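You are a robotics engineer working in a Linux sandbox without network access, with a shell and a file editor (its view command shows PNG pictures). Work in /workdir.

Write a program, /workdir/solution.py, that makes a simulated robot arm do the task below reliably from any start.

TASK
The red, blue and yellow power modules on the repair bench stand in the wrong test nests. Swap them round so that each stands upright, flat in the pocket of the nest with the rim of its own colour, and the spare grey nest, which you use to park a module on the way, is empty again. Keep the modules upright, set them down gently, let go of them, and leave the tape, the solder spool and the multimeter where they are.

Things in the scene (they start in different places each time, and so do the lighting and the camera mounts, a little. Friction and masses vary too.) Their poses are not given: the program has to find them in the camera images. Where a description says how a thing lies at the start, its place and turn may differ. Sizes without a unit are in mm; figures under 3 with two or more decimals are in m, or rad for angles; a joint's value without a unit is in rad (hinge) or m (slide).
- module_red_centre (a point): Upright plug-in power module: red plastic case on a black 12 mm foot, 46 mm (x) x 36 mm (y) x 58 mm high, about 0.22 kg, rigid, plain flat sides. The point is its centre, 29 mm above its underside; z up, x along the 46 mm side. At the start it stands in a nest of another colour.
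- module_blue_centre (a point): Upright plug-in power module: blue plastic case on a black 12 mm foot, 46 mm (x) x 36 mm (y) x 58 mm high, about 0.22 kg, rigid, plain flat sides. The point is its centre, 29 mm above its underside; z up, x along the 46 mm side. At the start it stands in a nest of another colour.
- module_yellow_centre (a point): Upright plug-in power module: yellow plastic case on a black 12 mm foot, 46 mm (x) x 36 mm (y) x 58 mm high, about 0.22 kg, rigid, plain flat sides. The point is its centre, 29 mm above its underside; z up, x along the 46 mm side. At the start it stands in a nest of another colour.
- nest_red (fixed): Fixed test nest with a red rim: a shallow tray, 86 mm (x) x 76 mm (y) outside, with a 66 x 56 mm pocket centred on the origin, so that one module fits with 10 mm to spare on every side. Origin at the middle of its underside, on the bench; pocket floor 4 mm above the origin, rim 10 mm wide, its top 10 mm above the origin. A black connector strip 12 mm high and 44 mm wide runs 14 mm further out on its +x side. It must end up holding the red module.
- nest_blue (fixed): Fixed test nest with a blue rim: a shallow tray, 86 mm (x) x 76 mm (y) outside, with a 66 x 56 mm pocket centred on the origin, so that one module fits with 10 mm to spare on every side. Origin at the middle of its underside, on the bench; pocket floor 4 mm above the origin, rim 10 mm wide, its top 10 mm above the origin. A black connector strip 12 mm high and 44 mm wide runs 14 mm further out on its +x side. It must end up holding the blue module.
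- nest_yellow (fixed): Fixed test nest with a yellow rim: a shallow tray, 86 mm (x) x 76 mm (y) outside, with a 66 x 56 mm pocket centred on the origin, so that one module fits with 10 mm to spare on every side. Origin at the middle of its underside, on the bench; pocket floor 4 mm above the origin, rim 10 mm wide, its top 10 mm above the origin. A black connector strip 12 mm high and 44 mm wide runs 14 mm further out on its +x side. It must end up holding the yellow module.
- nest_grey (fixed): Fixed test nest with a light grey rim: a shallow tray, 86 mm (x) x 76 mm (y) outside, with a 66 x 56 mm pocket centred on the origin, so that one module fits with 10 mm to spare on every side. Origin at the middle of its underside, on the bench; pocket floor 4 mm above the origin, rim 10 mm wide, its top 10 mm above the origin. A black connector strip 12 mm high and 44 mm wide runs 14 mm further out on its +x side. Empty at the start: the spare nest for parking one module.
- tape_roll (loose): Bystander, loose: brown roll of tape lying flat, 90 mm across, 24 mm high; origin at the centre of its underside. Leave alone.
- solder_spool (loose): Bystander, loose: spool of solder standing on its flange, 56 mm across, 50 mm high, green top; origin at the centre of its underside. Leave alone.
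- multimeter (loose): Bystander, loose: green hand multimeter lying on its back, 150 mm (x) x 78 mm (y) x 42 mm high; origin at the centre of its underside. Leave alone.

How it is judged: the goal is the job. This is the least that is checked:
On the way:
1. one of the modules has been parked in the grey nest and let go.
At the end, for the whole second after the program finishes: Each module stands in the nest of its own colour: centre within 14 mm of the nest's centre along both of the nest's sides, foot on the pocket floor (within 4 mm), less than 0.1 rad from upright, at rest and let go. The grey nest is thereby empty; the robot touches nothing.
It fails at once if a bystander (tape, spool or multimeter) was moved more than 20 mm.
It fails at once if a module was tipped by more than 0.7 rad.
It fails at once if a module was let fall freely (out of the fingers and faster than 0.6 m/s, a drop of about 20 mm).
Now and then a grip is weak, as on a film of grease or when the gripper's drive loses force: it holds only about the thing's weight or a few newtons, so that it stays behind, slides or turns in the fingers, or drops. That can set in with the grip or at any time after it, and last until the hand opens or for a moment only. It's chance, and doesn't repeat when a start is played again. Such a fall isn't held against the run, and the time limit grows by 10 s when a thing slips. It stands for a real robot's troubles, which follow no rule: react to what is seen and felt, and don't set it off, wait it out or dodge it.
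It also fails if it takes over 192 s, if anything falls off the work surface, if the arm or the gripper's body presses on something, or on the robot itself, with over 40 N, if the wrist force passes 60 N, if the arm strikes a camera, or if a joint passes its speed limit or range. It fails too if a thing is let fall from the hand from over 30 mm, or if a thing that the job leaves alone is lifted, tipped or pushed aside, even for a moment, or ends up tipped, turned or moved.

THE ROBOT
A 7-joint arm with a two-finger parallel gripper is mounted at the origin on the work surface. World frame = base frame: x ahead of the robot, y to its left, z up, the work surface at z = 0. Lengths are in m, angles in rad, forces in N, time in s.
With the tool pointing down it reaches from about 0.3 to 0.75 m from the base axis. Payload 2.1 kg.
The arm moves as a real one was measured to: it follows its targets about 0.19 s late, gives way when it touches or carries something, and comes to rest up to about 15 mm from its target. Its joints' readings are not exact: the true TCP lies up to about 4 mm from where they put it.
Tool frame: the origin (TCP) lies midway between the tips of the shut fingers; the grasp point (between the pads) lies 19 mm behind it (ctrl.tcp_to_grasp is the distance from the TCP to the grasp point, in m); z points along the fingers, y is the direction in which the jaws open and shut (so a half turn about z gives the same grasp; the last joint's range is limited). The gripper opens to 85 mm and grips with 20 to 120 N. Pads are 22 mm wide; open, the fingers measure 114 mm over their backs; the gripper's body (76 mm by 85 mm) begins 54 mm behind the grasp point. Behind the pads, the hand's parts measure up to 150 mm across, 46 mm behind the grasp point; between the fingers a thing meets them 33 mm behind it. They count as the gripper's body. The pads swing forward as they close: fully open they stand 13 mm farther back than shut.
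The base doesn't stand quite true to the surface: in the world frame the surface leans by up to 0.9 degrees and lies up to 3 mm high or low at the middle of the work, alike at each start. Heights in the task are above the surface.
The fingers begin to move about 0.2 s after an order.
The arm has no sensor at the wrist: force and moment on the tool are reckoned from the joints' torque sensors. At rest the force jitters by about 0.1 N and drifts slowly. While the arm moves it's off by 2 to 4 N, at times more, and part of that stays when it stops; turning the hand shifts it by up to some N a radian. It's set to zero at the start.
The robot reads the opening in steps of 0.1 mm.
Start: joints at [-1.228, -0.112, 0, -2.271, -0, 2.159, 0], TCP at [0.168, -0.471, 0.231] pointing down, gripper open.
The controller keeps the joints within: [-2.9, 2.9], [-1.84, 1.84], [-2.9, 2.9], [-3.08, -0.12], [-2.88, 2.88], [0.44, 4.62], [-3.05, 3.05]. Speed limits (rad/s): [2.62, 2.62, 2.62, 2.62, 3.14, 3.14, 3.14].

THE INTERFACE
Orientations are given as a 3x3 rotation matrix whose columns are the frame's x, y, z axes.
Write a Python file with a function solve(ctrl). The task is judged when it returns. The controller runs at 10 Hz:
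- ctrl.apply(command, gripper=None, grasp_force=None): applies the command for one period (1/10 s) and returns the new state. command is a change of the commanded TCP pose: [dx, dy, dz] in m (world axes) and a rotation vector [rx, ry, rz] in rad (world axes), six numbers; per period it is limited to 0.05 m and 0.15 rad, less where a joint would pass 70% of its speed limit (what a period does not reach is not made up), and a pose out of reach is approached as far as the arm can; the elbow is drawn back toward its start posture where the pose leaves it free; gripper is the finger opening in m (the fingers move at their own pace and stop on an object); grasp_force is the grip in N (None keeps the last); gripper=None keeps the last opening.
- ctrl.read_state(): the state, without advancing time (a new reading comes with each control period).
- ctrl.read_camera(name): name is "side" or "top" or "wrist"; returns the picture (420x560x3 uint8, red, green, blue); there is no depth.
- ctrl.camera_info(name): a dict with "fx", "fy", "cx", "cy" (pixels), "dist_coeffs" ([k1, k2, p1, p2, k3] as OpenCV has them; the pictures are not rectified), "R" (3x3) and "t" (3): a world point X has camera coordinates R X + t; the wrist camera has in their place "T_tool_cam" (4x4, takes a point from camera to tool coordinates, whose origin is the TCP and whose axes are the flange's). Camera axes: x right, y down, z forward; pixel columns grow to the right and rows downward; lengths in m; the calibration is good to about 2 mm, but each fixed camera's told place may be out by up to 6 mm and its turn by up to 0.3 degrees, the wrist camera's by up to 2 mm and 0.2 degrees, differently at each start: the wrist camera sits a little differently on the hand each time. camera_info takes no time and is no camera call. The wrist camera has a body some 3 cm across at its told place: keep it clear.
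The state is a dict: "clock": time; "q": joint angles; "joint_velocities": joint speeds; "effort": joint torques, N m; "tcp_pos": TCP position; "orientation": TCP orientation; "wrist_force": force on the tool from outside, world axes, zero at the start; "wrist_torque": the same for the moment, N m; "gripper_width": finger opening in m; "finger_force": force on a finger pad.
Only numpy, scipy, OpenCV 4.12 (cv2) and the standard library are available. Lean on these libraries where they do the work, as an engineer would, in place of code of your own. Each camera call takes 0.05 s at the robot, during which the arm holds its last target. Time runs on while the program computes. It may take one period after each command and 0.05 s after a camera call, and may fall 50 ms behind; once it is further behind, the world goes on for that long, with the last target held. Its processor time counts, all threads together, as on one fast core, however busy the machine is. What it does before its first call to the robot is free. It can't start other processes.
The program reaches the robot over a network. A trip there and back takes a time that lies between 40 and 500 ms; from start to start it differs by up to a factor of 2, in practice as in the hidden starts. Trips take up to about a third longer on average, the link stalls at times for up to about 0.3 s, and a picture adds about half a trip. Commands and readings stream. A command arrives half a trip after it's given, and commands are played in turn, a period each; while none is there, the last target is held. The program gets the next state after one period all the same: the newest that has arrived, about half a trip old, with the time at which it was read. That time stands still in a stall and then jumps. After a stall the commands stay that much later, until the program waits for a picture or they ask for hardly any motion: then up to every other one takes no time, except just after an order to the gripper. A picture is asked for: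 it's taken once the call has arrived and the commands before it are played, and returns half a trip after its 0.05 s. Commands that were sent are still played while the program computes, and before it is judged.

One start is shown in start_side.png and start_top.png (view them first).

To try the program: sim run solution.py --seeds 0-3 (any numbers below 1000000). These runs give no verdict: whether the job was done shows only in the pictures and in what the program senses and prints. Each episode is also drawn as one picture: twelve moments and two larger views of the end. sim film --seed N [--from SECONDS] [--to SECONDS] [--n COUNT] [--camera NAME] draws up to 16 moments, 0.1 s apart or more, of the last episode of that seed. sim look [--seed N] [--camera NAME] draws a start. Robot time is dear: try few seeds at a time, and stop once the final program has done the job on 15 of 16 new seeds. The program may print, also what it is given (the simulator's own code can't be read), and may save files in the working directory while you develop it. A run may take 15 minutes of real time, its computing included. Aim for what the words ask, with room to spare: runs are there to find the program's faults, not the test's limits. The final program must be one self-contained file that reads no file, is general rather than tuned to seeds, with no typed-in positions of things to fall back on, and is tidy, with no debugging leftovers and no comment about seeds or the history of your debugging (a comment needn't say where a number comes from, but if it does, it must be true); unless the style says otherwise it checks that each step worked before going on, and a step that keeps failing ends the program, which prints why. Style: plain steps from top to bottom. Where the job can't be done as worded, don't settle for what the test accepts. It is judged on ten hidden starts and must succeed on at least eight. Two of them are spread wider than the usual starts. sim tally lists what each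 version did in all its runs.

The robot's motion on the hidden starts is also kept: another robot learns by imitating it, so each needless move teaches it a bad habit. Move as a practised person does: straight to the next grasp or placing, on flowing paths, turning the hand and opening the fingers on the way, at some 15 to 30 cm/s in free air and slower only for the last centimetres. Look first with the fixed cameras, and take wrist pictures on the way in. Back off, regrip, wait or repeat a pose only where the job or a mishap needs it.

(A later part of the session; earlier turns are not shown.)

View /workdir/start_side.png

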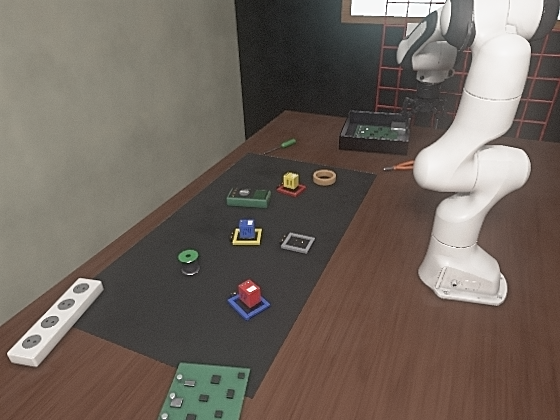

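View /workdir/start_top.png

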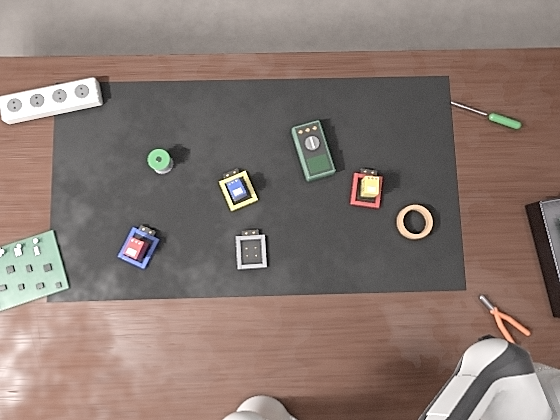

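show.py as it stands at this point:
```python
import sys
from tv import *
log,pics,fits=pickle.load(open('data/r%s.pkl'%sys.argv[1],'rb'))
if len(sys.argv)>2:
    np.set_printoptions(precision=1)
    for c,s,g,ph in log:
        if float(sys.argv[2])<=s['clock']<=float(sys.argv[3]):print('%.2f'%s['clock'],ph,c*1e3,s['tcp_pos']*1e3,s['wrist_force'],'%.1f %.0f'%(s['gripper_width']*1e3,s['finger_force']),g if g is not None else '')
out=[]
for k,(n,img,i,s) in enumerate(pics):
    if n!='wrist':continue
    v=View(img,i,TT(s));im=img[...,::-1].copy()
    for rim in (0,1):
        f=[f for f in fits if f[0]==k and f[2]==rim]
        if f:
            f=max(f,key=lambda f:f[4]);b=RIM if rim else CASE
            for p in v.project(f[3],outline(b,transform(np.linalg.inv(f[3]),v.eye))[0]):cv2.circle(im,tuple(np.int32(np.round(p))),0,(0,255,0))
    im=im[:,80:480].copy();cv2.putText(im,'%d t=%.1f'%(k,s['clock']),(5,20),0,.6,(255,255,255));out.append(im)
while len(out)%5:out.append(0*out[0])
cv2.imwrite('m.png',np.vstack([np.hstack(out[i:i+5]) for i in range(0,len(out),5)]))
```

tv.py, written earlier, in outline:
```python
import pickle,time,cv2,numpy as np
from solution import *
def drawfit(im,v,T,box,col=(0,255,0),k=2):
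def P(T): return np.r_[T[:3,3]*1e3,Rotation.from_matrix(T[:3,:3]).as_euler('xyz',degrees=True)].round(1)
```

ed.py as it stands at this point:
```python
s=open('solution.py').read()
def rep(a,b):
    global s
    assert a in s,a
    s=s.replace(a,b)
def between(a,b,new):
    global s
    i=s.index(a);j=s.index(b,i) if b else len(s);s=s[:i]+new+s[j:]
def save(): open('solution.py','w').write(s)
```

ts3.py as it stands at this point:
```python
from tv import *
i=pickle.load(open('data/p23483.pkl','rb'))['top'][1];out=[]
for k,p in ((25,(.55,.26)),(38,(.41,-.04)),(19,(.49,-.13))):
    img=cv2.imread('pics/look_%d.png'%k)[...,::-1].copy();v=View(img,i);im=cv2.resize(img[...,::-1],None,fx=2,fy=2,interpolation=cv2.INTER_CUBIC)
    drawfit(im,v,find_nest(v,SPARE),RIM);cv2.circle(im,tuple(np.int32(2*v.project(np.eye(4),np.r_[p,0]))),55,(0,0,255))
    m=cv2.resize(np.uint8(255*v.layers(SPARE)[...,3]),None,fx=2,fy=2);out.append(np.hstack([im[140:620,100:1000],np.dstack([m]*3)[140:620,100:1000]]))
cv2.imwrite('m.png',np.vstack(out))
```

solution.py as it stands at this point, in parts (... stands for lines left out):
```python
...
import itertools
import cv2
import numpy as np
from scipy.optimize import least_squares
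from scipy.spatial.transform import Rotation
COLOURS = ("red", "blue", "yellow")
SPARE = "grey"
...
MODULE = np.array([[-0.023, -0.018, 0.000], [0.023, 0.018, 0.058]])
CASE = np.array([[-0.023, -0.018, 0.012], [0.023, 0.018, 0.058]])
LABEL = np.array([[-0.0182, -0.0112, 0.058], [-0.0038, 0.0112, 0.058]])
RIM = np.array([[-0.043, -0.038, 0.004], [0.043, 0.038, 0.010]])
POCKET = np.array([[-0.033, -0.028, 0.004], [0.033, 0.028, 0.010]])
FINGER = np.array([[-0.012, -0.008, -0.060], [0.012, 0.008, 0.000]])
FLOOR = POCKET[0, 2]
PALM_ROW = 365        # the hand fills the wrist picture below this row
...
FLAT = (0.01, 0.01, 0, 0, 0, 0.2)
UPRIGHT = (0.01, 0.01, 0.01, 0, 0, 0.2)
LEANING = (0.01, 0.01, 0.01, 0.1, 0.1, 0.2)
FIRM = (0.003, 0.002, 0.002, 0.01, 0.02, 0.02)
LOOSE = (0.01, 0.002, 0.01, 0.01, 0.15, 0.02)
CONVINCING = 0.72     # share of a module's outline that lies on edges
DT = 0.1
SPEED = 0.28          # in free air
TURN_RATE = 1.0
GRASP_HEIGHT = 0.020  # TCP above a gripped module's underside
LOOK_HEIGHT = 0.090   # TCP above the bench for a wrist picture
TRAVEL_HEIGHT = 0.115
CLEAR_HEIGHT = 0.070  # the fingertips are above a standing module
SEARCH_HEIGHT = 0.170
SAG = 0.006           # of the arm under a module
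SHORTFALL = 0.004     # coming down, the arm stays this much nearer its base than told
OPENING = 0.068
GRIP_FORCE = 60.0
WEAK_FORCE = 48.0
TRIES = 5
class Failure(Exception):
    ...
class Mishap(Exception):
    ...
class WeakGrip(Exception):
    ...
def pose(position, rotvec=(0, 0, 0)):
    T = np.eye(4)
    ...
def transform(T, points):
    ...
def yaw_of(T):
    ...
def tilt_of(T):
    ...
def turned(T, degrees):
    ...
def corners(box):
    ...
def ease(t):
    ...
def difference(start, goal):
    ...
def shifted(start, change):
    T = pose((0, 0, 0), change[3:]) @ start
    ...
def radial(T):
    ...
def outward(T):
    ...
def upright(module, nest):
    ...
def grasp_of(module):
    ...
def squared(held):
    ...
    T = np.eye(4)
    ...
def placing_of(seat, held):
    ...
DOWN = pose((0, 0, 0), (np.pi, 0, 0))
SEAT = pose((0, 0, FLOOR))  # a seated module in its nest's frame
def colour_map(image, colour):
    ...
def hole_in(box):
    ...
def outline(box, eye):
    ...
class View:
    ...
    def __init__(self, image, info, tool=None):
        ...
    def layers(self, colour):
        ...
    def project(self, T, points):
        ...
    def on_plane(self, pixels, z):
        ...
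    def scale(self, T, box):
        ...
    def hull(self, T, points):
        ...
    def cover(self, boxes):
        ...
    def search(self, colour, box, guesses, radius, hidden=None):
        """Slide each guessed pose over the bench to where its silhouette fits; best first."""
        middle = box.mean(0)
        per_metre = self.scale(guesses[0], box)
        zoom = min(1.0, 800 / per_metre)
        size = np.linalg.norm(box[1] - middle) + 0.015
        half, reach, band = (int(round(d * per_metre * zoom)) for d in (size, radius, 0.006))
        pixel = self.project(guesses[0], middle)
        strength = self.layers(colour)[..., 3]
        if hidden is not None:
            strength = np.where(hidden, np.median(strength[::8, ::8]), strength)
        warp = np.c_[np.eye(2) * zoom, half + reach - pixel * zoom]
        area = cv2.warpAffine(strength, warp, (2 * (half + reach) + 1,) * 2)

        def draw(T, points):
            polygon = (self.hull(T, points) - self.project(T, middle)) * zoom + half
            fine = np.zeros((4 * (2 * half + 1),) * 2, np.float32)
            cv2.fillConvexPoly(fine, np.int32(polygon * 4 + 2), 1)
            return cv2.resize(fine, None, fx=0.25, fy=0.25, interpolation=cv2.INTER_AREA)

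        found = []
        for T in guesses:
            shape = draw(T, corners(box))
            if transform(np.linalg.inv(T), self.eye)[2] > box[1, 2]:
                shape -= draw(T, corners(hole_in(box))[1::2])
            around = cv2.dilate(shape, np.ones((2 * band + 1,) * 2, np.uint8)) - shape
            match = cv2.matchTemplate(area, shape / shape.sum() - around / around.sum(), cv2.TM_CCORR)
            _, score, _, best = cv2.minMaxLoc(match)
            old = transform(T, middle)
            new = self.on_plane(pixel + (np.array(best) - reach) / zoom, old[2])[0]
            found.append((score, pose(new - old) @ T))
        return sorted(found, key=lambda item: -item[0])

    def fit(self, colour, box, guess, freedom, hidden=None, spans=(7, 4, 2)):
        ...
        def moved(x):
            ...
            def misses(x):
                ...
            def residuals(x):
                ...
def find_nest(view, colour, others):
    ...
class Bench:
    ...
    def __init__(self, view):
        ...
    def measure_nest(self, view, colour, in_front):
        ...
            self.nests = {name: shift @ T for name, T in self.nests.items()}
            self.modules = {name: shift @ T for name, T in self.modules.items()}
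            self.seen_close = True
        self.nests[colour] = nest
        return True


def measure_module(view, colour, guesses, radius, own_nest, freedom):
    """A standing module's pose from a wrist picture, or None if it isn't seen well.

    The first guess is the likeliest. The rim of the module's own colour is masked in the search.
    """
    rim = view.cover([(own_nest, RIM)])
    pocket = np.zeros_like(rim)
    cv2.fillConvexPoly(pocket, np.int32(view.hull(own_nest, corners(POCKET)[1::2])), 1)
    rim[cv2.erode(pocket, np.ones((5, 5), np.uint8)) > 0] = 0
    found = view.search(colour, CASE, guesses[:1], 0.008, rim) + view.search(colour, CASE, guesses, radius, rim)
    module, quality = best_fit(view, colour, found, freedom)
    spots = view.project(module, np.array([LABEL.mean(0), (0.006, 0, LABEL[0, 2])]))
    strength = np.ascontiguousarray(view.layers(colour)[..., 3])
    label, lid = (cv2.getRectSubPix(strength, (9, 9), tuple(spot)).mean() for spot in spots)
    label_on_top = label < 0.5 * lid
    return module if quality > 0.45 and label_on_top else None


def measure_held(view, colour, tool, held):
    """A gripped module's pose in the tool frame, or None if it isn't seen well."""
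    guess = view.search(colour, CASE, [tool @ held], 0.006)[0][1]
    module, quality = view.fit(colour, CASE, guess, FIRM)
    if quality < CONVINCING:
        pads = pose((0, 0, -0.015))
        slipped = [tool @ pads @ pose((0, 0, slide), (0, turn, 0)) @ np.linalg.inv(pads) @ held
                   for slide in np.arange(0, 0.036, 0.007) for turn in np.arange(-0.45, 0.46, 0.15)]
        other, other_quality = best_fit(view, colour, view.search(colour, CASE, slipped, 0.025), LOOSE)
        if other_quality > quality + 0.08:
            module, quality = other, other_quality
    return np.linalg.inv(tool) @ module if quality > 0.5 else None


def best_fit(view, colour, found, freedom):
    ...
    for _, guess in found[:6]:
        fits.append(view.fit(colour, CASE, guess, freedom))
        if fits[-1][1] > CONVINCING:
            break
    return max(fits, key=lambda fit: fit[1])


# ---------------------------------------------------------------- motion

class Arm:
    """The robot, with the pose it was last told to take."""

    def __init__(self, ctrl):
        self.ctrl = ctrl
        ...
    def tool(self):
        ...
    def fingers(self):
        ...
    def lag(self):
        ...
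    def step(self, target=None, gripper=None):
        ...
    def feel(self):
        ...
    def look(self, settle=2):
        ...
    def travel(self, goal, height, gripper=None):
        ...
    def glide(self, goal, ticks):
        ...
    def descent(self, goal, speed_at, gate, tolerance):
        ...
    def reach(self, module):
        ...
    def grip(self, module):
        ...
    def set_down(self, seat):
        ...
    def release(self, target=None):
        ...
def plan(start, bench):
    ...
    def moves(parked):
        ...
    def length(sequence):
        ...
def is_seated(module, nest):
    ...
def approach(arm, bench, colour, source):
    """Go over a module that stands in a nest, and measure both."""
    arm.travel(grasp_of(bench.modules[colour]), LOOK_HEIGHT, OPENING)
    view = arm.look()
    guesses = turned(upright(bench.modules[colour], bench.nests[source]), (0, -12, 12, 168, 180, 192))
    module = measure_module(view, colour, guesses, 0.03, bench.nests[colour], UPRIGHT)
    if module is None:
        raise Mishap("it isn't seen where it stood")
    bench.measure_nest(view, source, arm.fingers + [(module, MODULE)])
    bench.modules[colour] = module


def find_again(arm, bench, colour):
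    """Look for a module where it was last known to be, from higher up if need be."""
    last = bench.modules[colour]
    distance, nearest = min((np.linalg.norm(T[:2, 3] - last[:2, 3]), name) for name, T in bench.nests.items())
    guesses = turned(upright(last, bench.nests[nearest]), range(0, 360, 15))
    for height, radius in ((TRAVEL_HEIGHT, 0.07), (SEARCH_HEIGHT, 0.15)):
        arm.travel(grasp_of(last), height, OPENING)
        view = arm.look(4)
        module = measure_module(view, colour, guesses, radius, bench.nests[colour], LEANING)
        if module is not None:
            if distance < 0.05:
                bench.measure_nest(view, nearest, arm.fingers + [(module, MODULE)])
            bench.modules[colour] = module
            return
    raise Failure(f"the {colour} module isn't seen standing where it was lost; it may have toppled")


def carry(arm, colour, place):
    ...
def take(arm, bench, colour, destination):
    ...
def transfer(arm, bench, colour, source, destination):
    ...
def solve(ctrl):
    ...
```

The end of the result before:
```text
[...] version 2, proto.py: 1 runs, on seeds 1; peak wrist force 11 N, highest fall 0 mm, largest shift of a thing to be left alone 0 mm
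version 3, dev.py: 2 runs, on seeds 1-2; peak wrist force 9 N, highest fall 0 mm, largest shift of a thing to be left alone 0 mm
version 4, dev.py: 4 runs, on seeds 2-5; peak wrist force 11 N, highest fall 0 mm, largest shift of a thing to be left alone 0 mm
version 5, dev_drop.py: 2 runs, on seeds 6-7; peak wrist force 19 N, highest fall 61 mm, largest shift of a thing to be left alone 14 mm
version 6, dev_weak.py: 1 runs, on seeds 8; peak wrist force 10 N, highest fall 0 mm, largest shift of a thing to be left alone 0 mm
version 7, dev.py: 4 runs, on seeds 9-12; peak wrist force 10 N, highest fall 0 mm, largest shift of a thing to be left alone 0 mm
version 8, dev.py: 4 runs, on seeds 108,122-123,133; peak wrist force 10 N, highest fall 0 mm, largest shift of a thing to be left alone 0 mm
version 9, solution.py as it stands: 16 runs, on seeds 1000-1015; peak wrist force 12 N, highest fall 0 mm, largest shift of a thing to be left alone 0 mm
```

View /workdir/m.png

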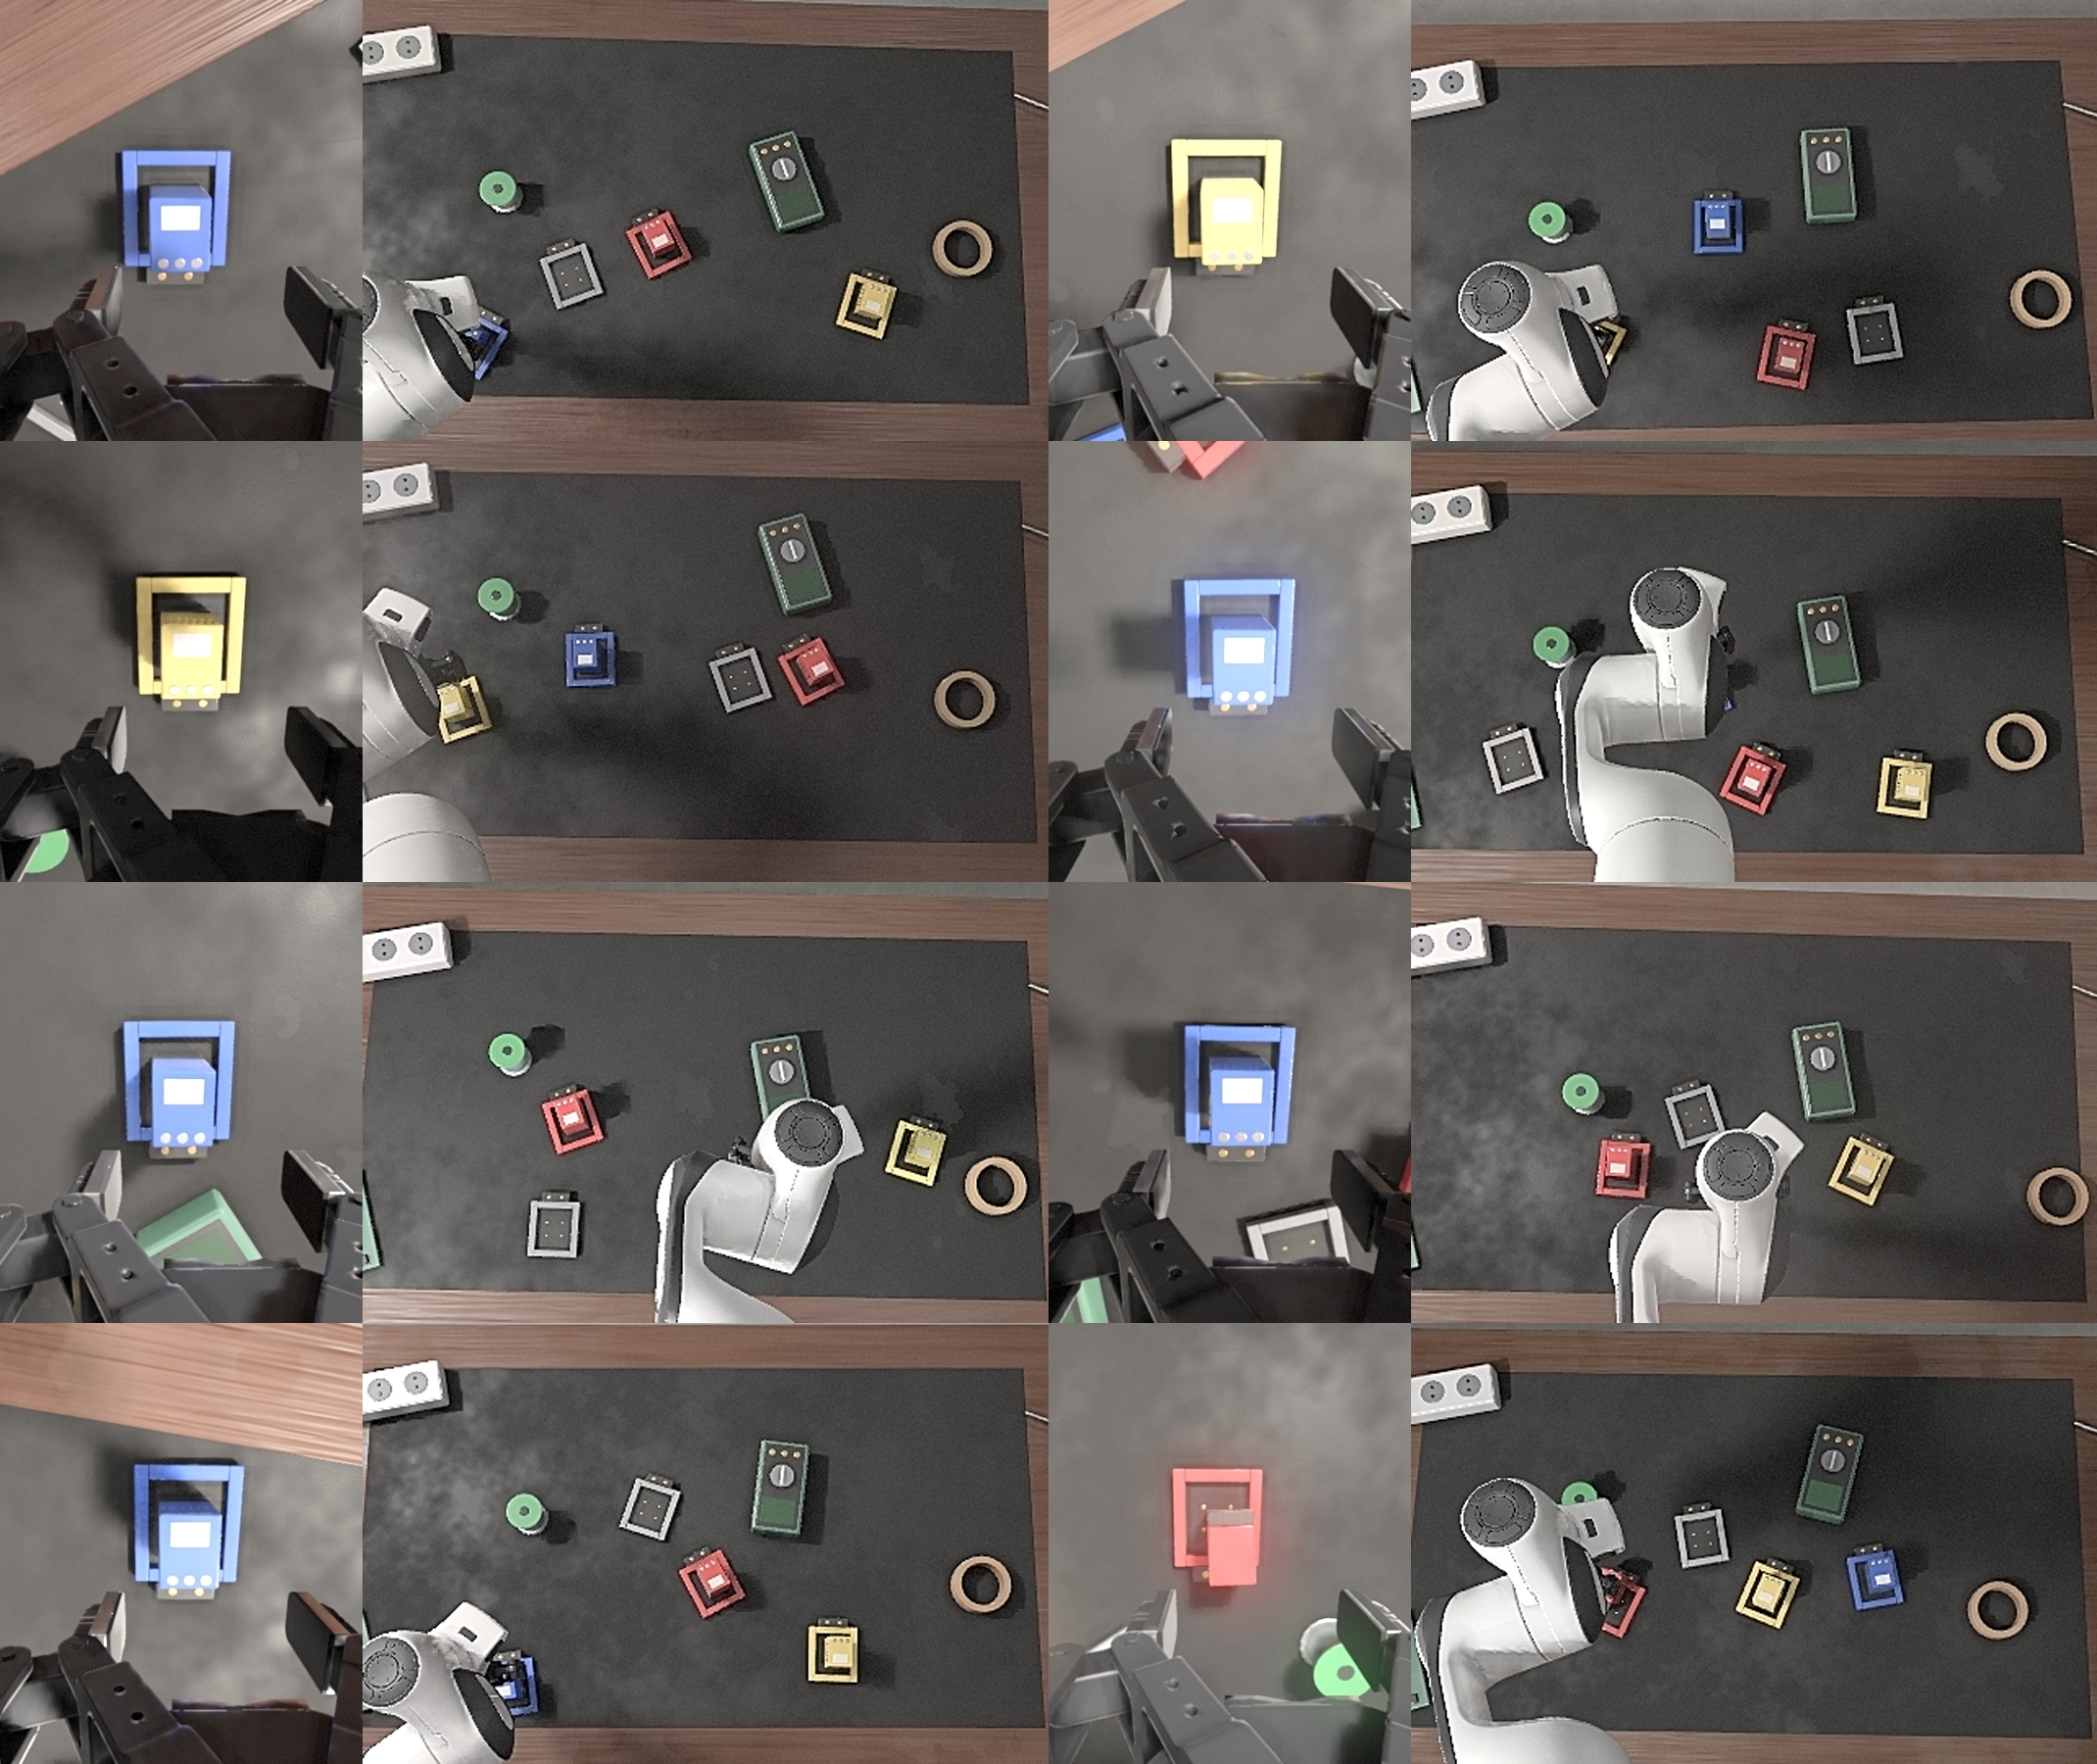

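```bash
cd /workdir; p=$(sim film --seed 1015 --from 44 --to 59 --n 16 --camera wrist | grep -o '/workdir.*png'); cp $p m.png; echo $p
```

View /workdir/m.png

```text
/workdir/pics/part_0_1015.png
```

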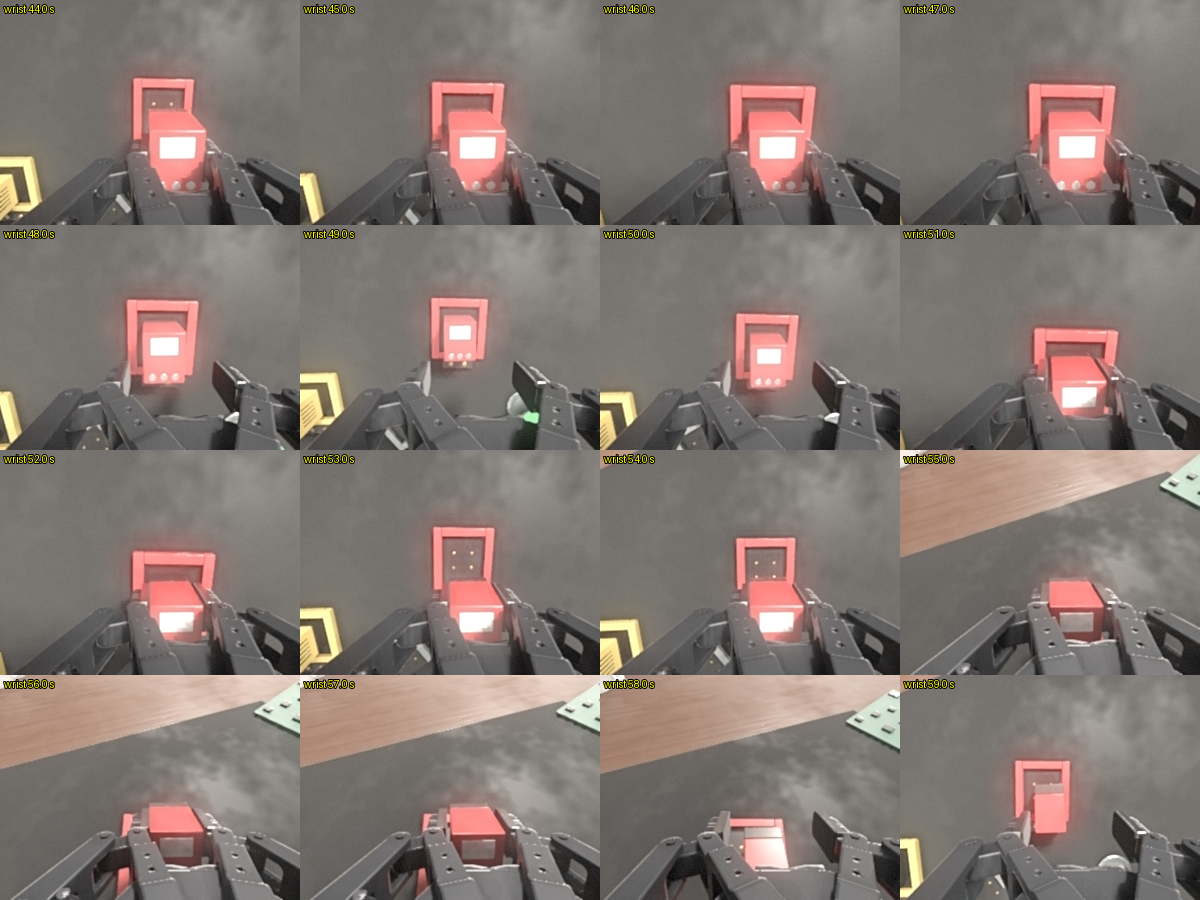

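```bash
cd /workdir; cp solution.py v9.py; sed -i "/if n=='set_down':print/d" tail.py; cat solution.py tail.py > dev.py; sim run dev.py --seeds 1015 | tee o.txt; n=$(grep -o 'r[0-9]*.pkl' o.txt | tr -dc 0-9); python3 show.py $n; python3 - <<E
from tv import *
log,pics,fits=pickle.load(open('data/r$n.pkl','rb'))
for f in fits:
    if f[0]>=8:print(f[0],f[2],P(f[5]),P(f[3]),round(f[4],2))
E
```

View /workdir/m.png

```text
seed 1015: ran (65.54 s, 1.34 s of it while the program computed)
  peaks (forces smoothed over 0.04 s; joint_speed as a share of its limit): {'wrist_N': 9.4, 'joint_speed': 0.44}
  printed:
      grasp 5.3+1.0 lag 7 [ -3.1  -0.  -21.4  -0.   -0.5   0. ] F 61
    red module stands in the grey nest, 3 mm from its centre
      grasp 16.7+1.0 lag 7 [  1.5  -0.  -20.5  -0.   -0.3   0. ] F 61
    blue module stands in the blue nest, 2 mm from its centre
      grasp 28.6+0.9 lag 7 [ -2.7  -0.  -20.2  -0.   -0.7   0. ] F 58
    yellow module stands in the yellow nest, 2 mm from its centre
      grasp 39.7+0.9 lag 7 [ -0.   -0.  -20.2  -0.   -0.6   0. ] F 59
      grasp 50.1+1.0 lag 7 [  6.6  -0.  -20.    0.    5.  180. ] F 60
    stopped: the red module isn't seen standing where it was lost; it may have toppled
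      t=61.8 q 0rN82 0rN61 0bN92 0bN55 0yN92 0yN70 0gN100 0gN34 1rM73 1bN93 2rM90 2gN95 3bM92 3yN97 4bM80 4bN91 5yM88 5rN95 6yM90 6yN96 7rM90 7gN85 8rM77 8rN92 9rM51 9rM46 9rM54 9rM23 9rM45 9rM57 9rN77 10rM54 10rM63 10rM60 10rM52 10rM43 10rM54 10rM56 10rN84 11rM30 11rM20 11rM22 11rM29 11rM24 11rM30 12rM28 12rM46 12rM19 12rM32 12rM17 12rM17
       /workdir/data/r466206.pkl
seed 1015 drawn, picture: /workdir/pics/film_37_1015.png
1 run
8 False [527.8 211.2  71.6  -1.1  -0.2 -20.3] [527.7 209.8  70.9  -1.1   0.3 -20.6] 0.77
8 True [525.  208.8  -3.3   0.    0.  -21.3] [524.7 208.9  -3.6   0.    0.  -21.4] 0.92
9 False [516.8 211.4   0.4   0.    0.  -20.6] [511.7 212.2   2.5   0.4   6.  -20.6] 0.51
9 False [ 517.5  205.9    0.4    0.     0.  -110.6] [ 515.7  201.8   10.7   -0.3   -0.4 -110.7] 0.46
9 False [518.8 209.4   0.4   0.    0.   69.4] [521.  212.8   2.6   0.8   0.8  69.4] 0.54
9 False [ 513.9  207.2    0.4    0.     0.  -125.6] [ 515.2  202.2    3.3    3.2    0.1 -123.1] 0.23
9 False [516.7 207.5   0.4   0.    0.  -95.6] [ 515.4  201.3   11.8   -0.1   -1.2 -108.3] 0.45
9 False [513.3 212.7   0.4   0.    0.  144.4] [513.4 208.9   1.1   2.3   4.9 159.1] 0.57
9 True [520.6 209.1  -3.6   0.    0.  -21.4] [523.8 208.2  -2.1   0.    0.  -21.4] 0.77
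10 False [528.1 209.8  69.8   0.3   5.8 159.1] [528.6 208.9  67.4   0.4   5.2 159.2] 0.54
10 False [566.9 196.9  55.4   0.4  31.6 159.2] [573.8 192.1  68.    1.2  47.4 160.6] 0.63
10 False [561.1 198.   62.4   0.4  31.6 159.2] [574.  192.   73.7   1.3  50.6 160.7] 0.6
10 False [552.6 201.2  59.5   0.3  23.  159.2] [549.2 201.4  55.9   0.6  18.7 160. ] 0.52
10 False [558.1 200.1  52.5   0.3  23.  159.2] [539.4 205.2  53.1   0.4   5.8 160. ] 0.43
10 False [545.3 203.9  57.3   0.3  14.4 159.1] [543.6 203.1  56.2   0.6  13.6 159.6] 0.54
10 False [571.2 196.2  48.4   0.4  31.6 159.2] [570.7 193.1  54.1   0.8  37.1 160.2] 0.56
10 True [523.8 208.2  -2.1   0.    0.  -21.4] [523.3 208.9  -3.5   0.    0.  -21.3] 0.84
11 False [516.4 214.1   0.5   0.    0.  158.4] [517.7 215.3  -4.3   1.1   5.3 158.9] 0.3
11 False [555.5 204.7   0.5   0.    0.   -6.6] [559.9 205.2  -2.2  -0.6  -9.5  -5. ] 0.2
11 False [584.9 196.5   0.5   0.    0.  158.4] [577.4 198.   -0.2   2.    2.2 159.2] 0.22
11 False [515.2 214.6   0.5   0.    0.  -21.6] [517.  215.3   0.9  -0.6  -5.3 -21.2] 0.29
11 False [585.5 202.    0.5   0.    0.  173.4] [585.5 198.1   7.4  -0.5  -2.3 161.8] 0.24
11 False [582.  193.3   0.5   0.    0.  143.4] [585.3 194.9   5.2   1.7  -2.4 157.5] 0.3
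12 False [516.5 214.1   0.5   0.    0.  158.4] [511.6 220.5 -11.9  -1.2  -4.2 159.7] 0.28
12 False [557.5 203.9   0.5   0.    0.   -6.6] [557.9 203.1   1.8  -2.1  -0.4 -19.8] 0.46
12 False [587.  194.3   0.5   0.    0.  158.4] [588.8 193.3   4.3   0.2  -1.6 160.6] 0.19
12 False [516.5 214.1   0.5   0.    0.  -21.6] [515.1 217.6   3.7  -3.3  -1.4 -20.7] 0.32
12 False [585.8 199.    0.5   0.    0.  173.4] [588.6 195.    4.5  -1.3  -2.3 161.7] 0.17
12 False [582.8 191.6   0.5   0.    0.  143.4] [587.2 192.5   5.4   1.4  -2.2 159.2] 0.17
```

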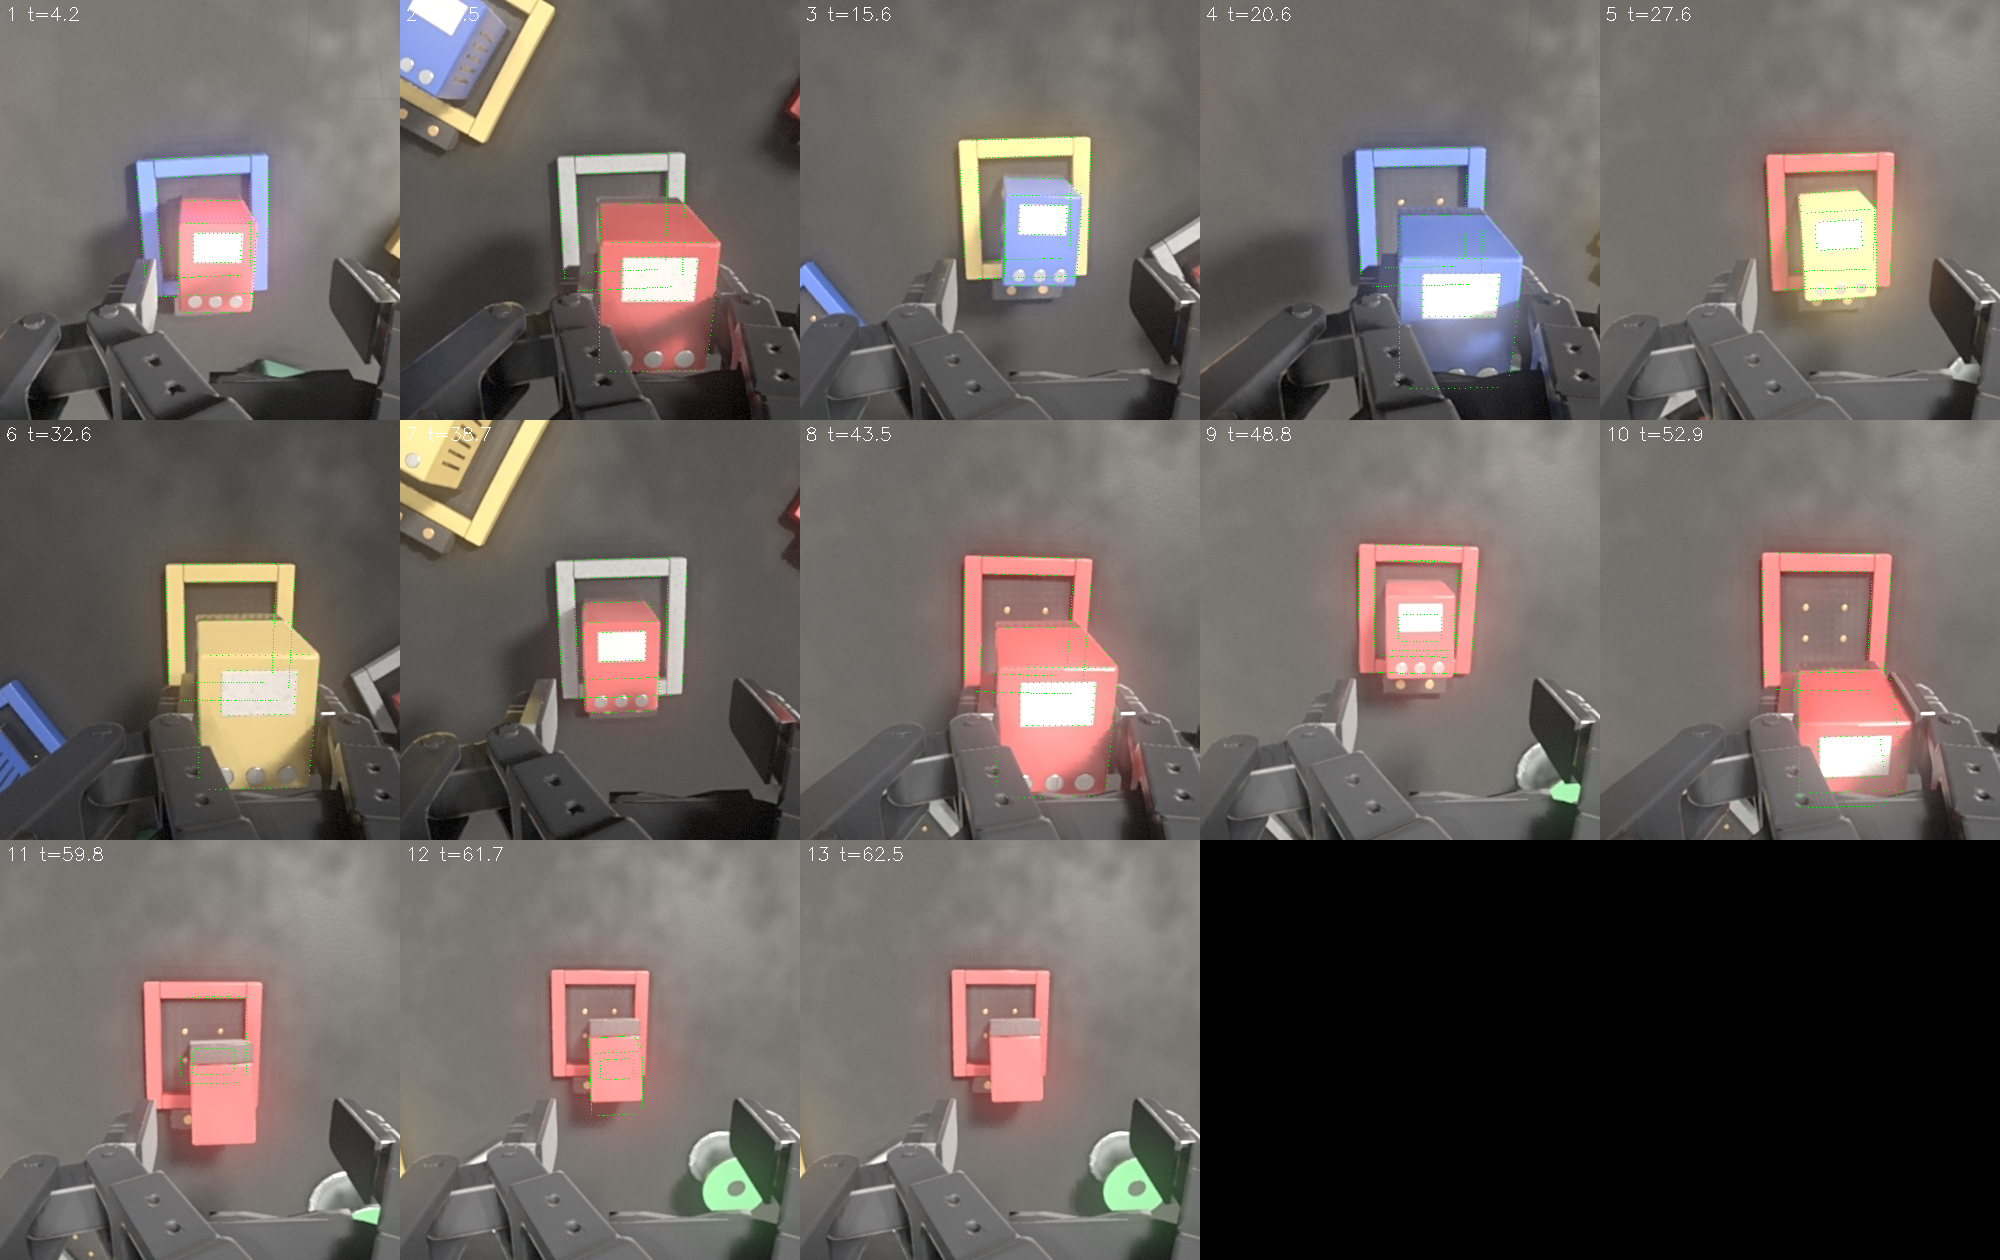

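```bash
cd /workdir; python3 - <<'E'
from ed import *
rep('''to where its silhouette fits; best first."""''','''to where its silhouette fits; best first.

        A module's white label counts as well, which tells it from a rim of the same colour.
        """''')
rep('''        area = cv2.warpAffine(strength, warp, (2 * (half + reach) + 1,) * 2)
''','''        area, white = (cv2.warpAffine(layer, warp, (2 * (half + reach) + 1,) * 2)
                       for layer in (strength, self.layers(SPARE)[..., 3]))
''')
between("            shape = draw(T, corners(box))","            around =",'''            hole = draw(T, corners(hole_in(box))[1::2])
            shape = draw(T, corners(box)) - hole
''')
rep('''            _, score, _, best''','''            if box is CASE:
                match += cv2.matchTemplate(white, hole / hole.sum() - shape / shape.sum(), cv2.TM_CCORR)
            _, score, _, best''')
between("def measure_module(","# ---------------------------------------------------------------- motion",'''def label_shows(view, colour, module):
    """Is there a colourless label, with colour round it, where this pose puts it?"""
    ring = np.array([(x, y, 0) for x in (-1, 0, 1) for y in (-1, 0, 1) if x or y])
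    strength = np.ascontiguousarray(view.layers(colour)[..., 3])
    samples = []
    for grow in (-0.003, 0.0025):
        points = LABEL.mean(0) + ring * ((LABEL[1] - LABEL[0]) / 2 + grow)
        samples.append(cv2.remap(strength, np.float32(view.project(module, points[None])), None, cv2.INTER_LINEAR))
    inside, outside = samples
    return np.percentile(inside, 85) < 0.6 * np.percentile(outside, 40)


def best_fit(view, colour, found, freedom):
    """Fit a module from the best search results in turn until one fit is convincing."""
    fits = []
    for _, guess in found[:6]:
        module, quality = view.fit(colour, CASE, guess, freedom)
        fits.append((module, quality if label_shows(view, colour, module) else 0.0))
        if fits[-1][1] > CONVINCING:
            break
    return max(fits, key=lambda fit: fit[1])


def measure_module(view, colour, guesses, radius, freedom):
    """A standing module's pose from a wrist picture, or None if it isn't seen well."""
    module, quality = best_fit(view, colour, view.search(colour, CASE, guesses, radius), freedom)
    return module if quality > 0.45 else None


def measure_held(view, colour, tool, held):
    """A gripped module's pose in the tool frame, or None if it isn't seen well.

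    It is taken to have slid or turned in the fingers only if that fits clearly better.
    """
    module, quality = best_fit(view, colour, view.search(colour, CASE, [tool @ held], 0.008), FIRM)
    if quality < CONVINCING:
        pads = pose((0, 0, -0.015))
        slipped = [tool @ pads @ pose((0, 0, slide), (0, turn, 0)) @ np.linalg.inv(pads) @ held
                   for slide in np.arange(0, 0.036, 0.007) for turn in (0, -0.15, 0.15, -0.3, 0.3, -0.45, 0.45)]
        other, other_quality = best_fit(view, colour, view.search(colour, CASE, slipped, 0.025), LOOSE)
        if other_quality > max(quality + 0.08, 0.55) and tilt_of(other) < 0.6:
            module, quality = other, other_quality
    return np.linalg.inv(tool) @ module if quality > 0.5 else None


''')
rep("0.03, bench.nests[colour], UPRIGHT","0.03, UPRIGHT")
rep("radius, bench.nests[colour], LEANING","radius, LEANING")
rep('''            if distance < 0.05:
                bench.measure_nest(view, nearest, arm.fingers + [(module, MODULE)])
''','''            if distance < 0.05 and bench.measure_nest(view, nearest, arm.fingers + [(module, MODULE)]):
                module = prefer_flat(view, colour, module, bench.nests[nearest])
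''')
rep("def measure_held(",'''def prefer_flat(view, colour, module, nest):
    """The module's pose flat on a nest's floor, if that fits about as well as a leaning one."""
    guess = view.search(colour, CASE, [upright(module, nest)], 0.008)[0][1]
    flat, quality = view.fit(colour, CASE, guess, FLAT)
    return flat if quality > view.fit(colour, CASE, module, LEANING)[1] - 0.12 else module


def measure_held(''')
save()
E
cat > tb.py <<'E'
import glob
from tv import *
cv2.setNumThreads(1);rng=np.random.default_rng(0);E={'held':[],'slip':[],'stand':[],'wide':[]}
def cmp(kind,tag,ref,T):
    if T is None:print(kind,tag,'None');return
    d=P(np.linalg.inv(ref)@T);E[kind].append(abs(d))
    if abs(d[:2]).max()>3.5 or abs(d[2])>5 or abs(d[3:]).max()>4:print(kind,tag,d)
for name in sorted(glob.glob('data/r[0-9][0-9]*.pkl')):
  log,pics,fits=pickle.load(open(name,'rb'));b=Bench(View(*pics[0][1:3]));assert b.stands_in['red']=='blue'
  for k,(n,img,i,s) in enumerate(pics):
    F=[f for f in fits if f[0]==k and not f[2]]
    if n!='wrist' or not F or s['gripper_width']<.02:continue
    c=F[0][1];tool=TT(s);v=View(img,i,tool);ref=max(F,key=lambda f:f[4])[3];tag=(name[6:12],k,c)
    if s['gripper_width']<.04:
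        h=np.linalg.inv(tool)@F[0][5];H=measure_held(v,c,tool,h);cmp('held',tag,ref,None if H is None else tool@H)
        if abs(h-np.linalg.inv(tool)@ref)[2,3]>.01:continue
        pads=pose((0,0,-.015));H=measure_held(v,c,tool,pads@np.linalg.inv(pose((0,0,rng.uniform(0,.02)),(0,rng.uniform(-.3,.3),0)))@np.linalg.inv(pads)@h);cmp('slip',tag,ref,None if H is None else tool@H)
    else:
        g=pose(np.r_[ref[:2,3]+rng.uniform(-.015,.015,2),.003],(0,0,yaw_of(ref)+rng.uniform(-.15,.15)))
        cmp('stand',tag,ref,measure_module(v,c,turned(g,(0,-12,12,168,180,192)),.03,UPRIGHT))
        T=measure_module(v,c,turned(g,range(0,360,15)),.07,LEANING);cmp('wide',tag,ref,T)
        N=[f[3] for f in fits if f[0]==k and f[2] and f[1]==c]
        if N and T is not None:U=prefer_flat(v,c,T,N[0]);print('   own nest',tag,P(np.linalg.inv(N[0]@SEAT)@U),is_seated(U,N[0]))
for k,e in E.items():print(k,len(e),np.percentile(e,90,axis=0))
E
OPENBLAS_NUM_THREADS=1 python3 tb.py; python3 - <<'E'
from tv import *
i=pickle.load(open('data/p23483.pkl','rb'))['top'][1];R=[]
for k in range(5,57):
    v=View(cv2.imread('pics/look_%d.png'%k)[...,::-1].copy(),i);N={}
    for c in COLOURS:N[c]=find_nest(v,c,N.values())
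    f=lambda c,n:v.search(c,CASE,turned(N[n]@SEAT,(-10,0,10)),.012)[0][0]
    R.append([f(c,a)-f(c,b) for c,a,b in (('red','blue','yellow'),('blue','yellow','red'),('yellow','red','blue'))])
print('identity margin',np.min(R,0))
E
```

```text
slip ('116666', 4, 'blue') [-4.5 -0.1  0.7  0.1  3.7  0.1]
slip ('116666', 6, 'yellow') [-5.5  0.1 -0.3 -0.1  5.4  0.8]
   own nest ('116666', 9, 'red') [-0.2 -1.3  0.   0.   0.  -1.4] True
   own nest ('199218', 9, 'blue') [3.4 2.2 0.  0.  0.  0.6] True
slip ('234839', 4, 'red') [-3.7  0.2 -0.3  0.1  3.5  0.3]
slip ('234839', 6, 'blue') [-4.1  0.1  0.4 -0.   3.6 -0. ]
slip ('234839', 8, 'yellow') [-4.6  0.1  0.1  0.1  4.3  0.1]
slip ('235334', 6, 'yellow') [-4.2 -0.   0.5  0.1  3.6  0.7]
   own nest ('235334', 9, 'red') [3.5 2.  0.  0.  0.  2.2] True
slip ('270784', 4, 'red') [-4.5  0.1  0.3  0.1  3.9 -0.1]
slip ('270784', 6, 'blue') [-3.7 -0.2  1.3  0.   3.  -0.2]
   own nest ('270784', 9, 'yellow') [ 3.4 -0.9 -3.1 -1.5 -0.5  0.5] True
held ('377761', 5, 'yellow') [-4.4  0.1 -0.2  0.1  4.   0.6]
slip ('377761', 5, 'yellow') [-4.5  0.3 -0.6  0.2  4.6  0.9]
held ('377761', 7, 'red') [ 3.9  0.  -0.9 -0.5 -2.8  0.3]
slip ('377761', 9, 'blue') [-4.3  0.2  0.3  0.2  3.7  0.3]
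stand ('404359', 5, 'yellow') None
wide ('404359', 5, 'yellow') None
stand ('404359', 6, 'yellow') None
wide ('404359', 6, 'yellow') None
held ('426735', 4, 'red') [ 3.7 -0.2 -0.2 -0.1 -3.  -0.1]
   own nest ('426735', 9, 'yellow') [ 1.3 -1.4 -0.   0.   0.  -1.1] True
slip ('466206', 6, 'yellow') [-3.8  0.3  0.2  0.2  3.5  0.2]
slip ('466206', 8, 'red') [-3.9  0.4 -1.4  0.1  3.9  0.8]
stand ('466206', 9, 'red') [ -11.3   -2.3    0.7    2.4    4.9 -179.1]
wide ('466206', 9, 'red') [ -10.8   -1.1    0.     1.2    5.7 -179.3]
   own nest ('466206', 9, 'red') [ 1.6 -0.8 -0.   0.   0.   1.2] True
held ('466206', 10, 'red') [ 33.   -0.   35.3   0.2 -42.2  -0.8]
slip ('466206', 10, 'red') None
stand ('466206', 11, 'red') None
wide ('466206', 11, 'red') None
stand ('466206', 12, 'red') None
wide ('466206', 12, 'red') [-51.9   3.4  11.5  -2.4   3.1 177.8]
slip ('471921', 6, 'yellow') [-4.5  0.2 -0.5  0.1  4.5  0.8]
   own nest ('471921', 9, 'red') [ 3.5 -0.1  0.   0.   0.   0.4] True
held ('483549', 7, 'yellow') [ 4.6 -0.5 -0.1 -0.5 -4.  -0.4]
slip ('483549', 10, 'red') [-5.1  0.1  0.1  0.1  4.9  0.3]
   own nest ('483549', 11, 'red') [ 1.8 -0.3 -0.   0.   0.   0.5] True
stand ('580931', 2, 'yellow') None
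wide ('580931', 2, 'yellow') None
stand ('580931', 3, 'yellow') None
wide ('580931', 3, 'yellow') None
stand ('580931', 4, 'yellow') None
wide ('580931', 4, 'yellow') None
stand ('580931', 5, 'yellow') None
wide ('580931', 5, 'yellow') None
stand ('580931', 6, 'yellow') None
wide ('580931', 6, 'yellow') None
stand ('580931', 7, 'yellow') None
wide ('580931', 7, 'yellow') None
slip ('656626', 8, 'blue') [-4.6 -0.1  0.7  0.   3.7  0.1]
slip ('656626', 10, 'yellow') [-4.5  0.2 -0.2  0.1  4.3  0.8]
   own nest ('656626', 11, 'yellow') [ 1.9 -0.3  0.   0.   0.   0.1] True
   own nest ('695672', 13, 'yellow') [ 5.   0.1 -0.   0.   0.   0.7] True
held 64 [0.17 0.2  0.2  0.1  0.54 0.1 ]
slip 62 [4.5 0.4 1.3 0.2 3.9 0.7]
stand 84 [0.5  1.5  0.97 1.64 0.6  0.3 ]
wide 85 [1.46 1.9  1.26 1.86 1.4  0.56]
identity margin [0.30430824 0.15472195 0.04290384]
```

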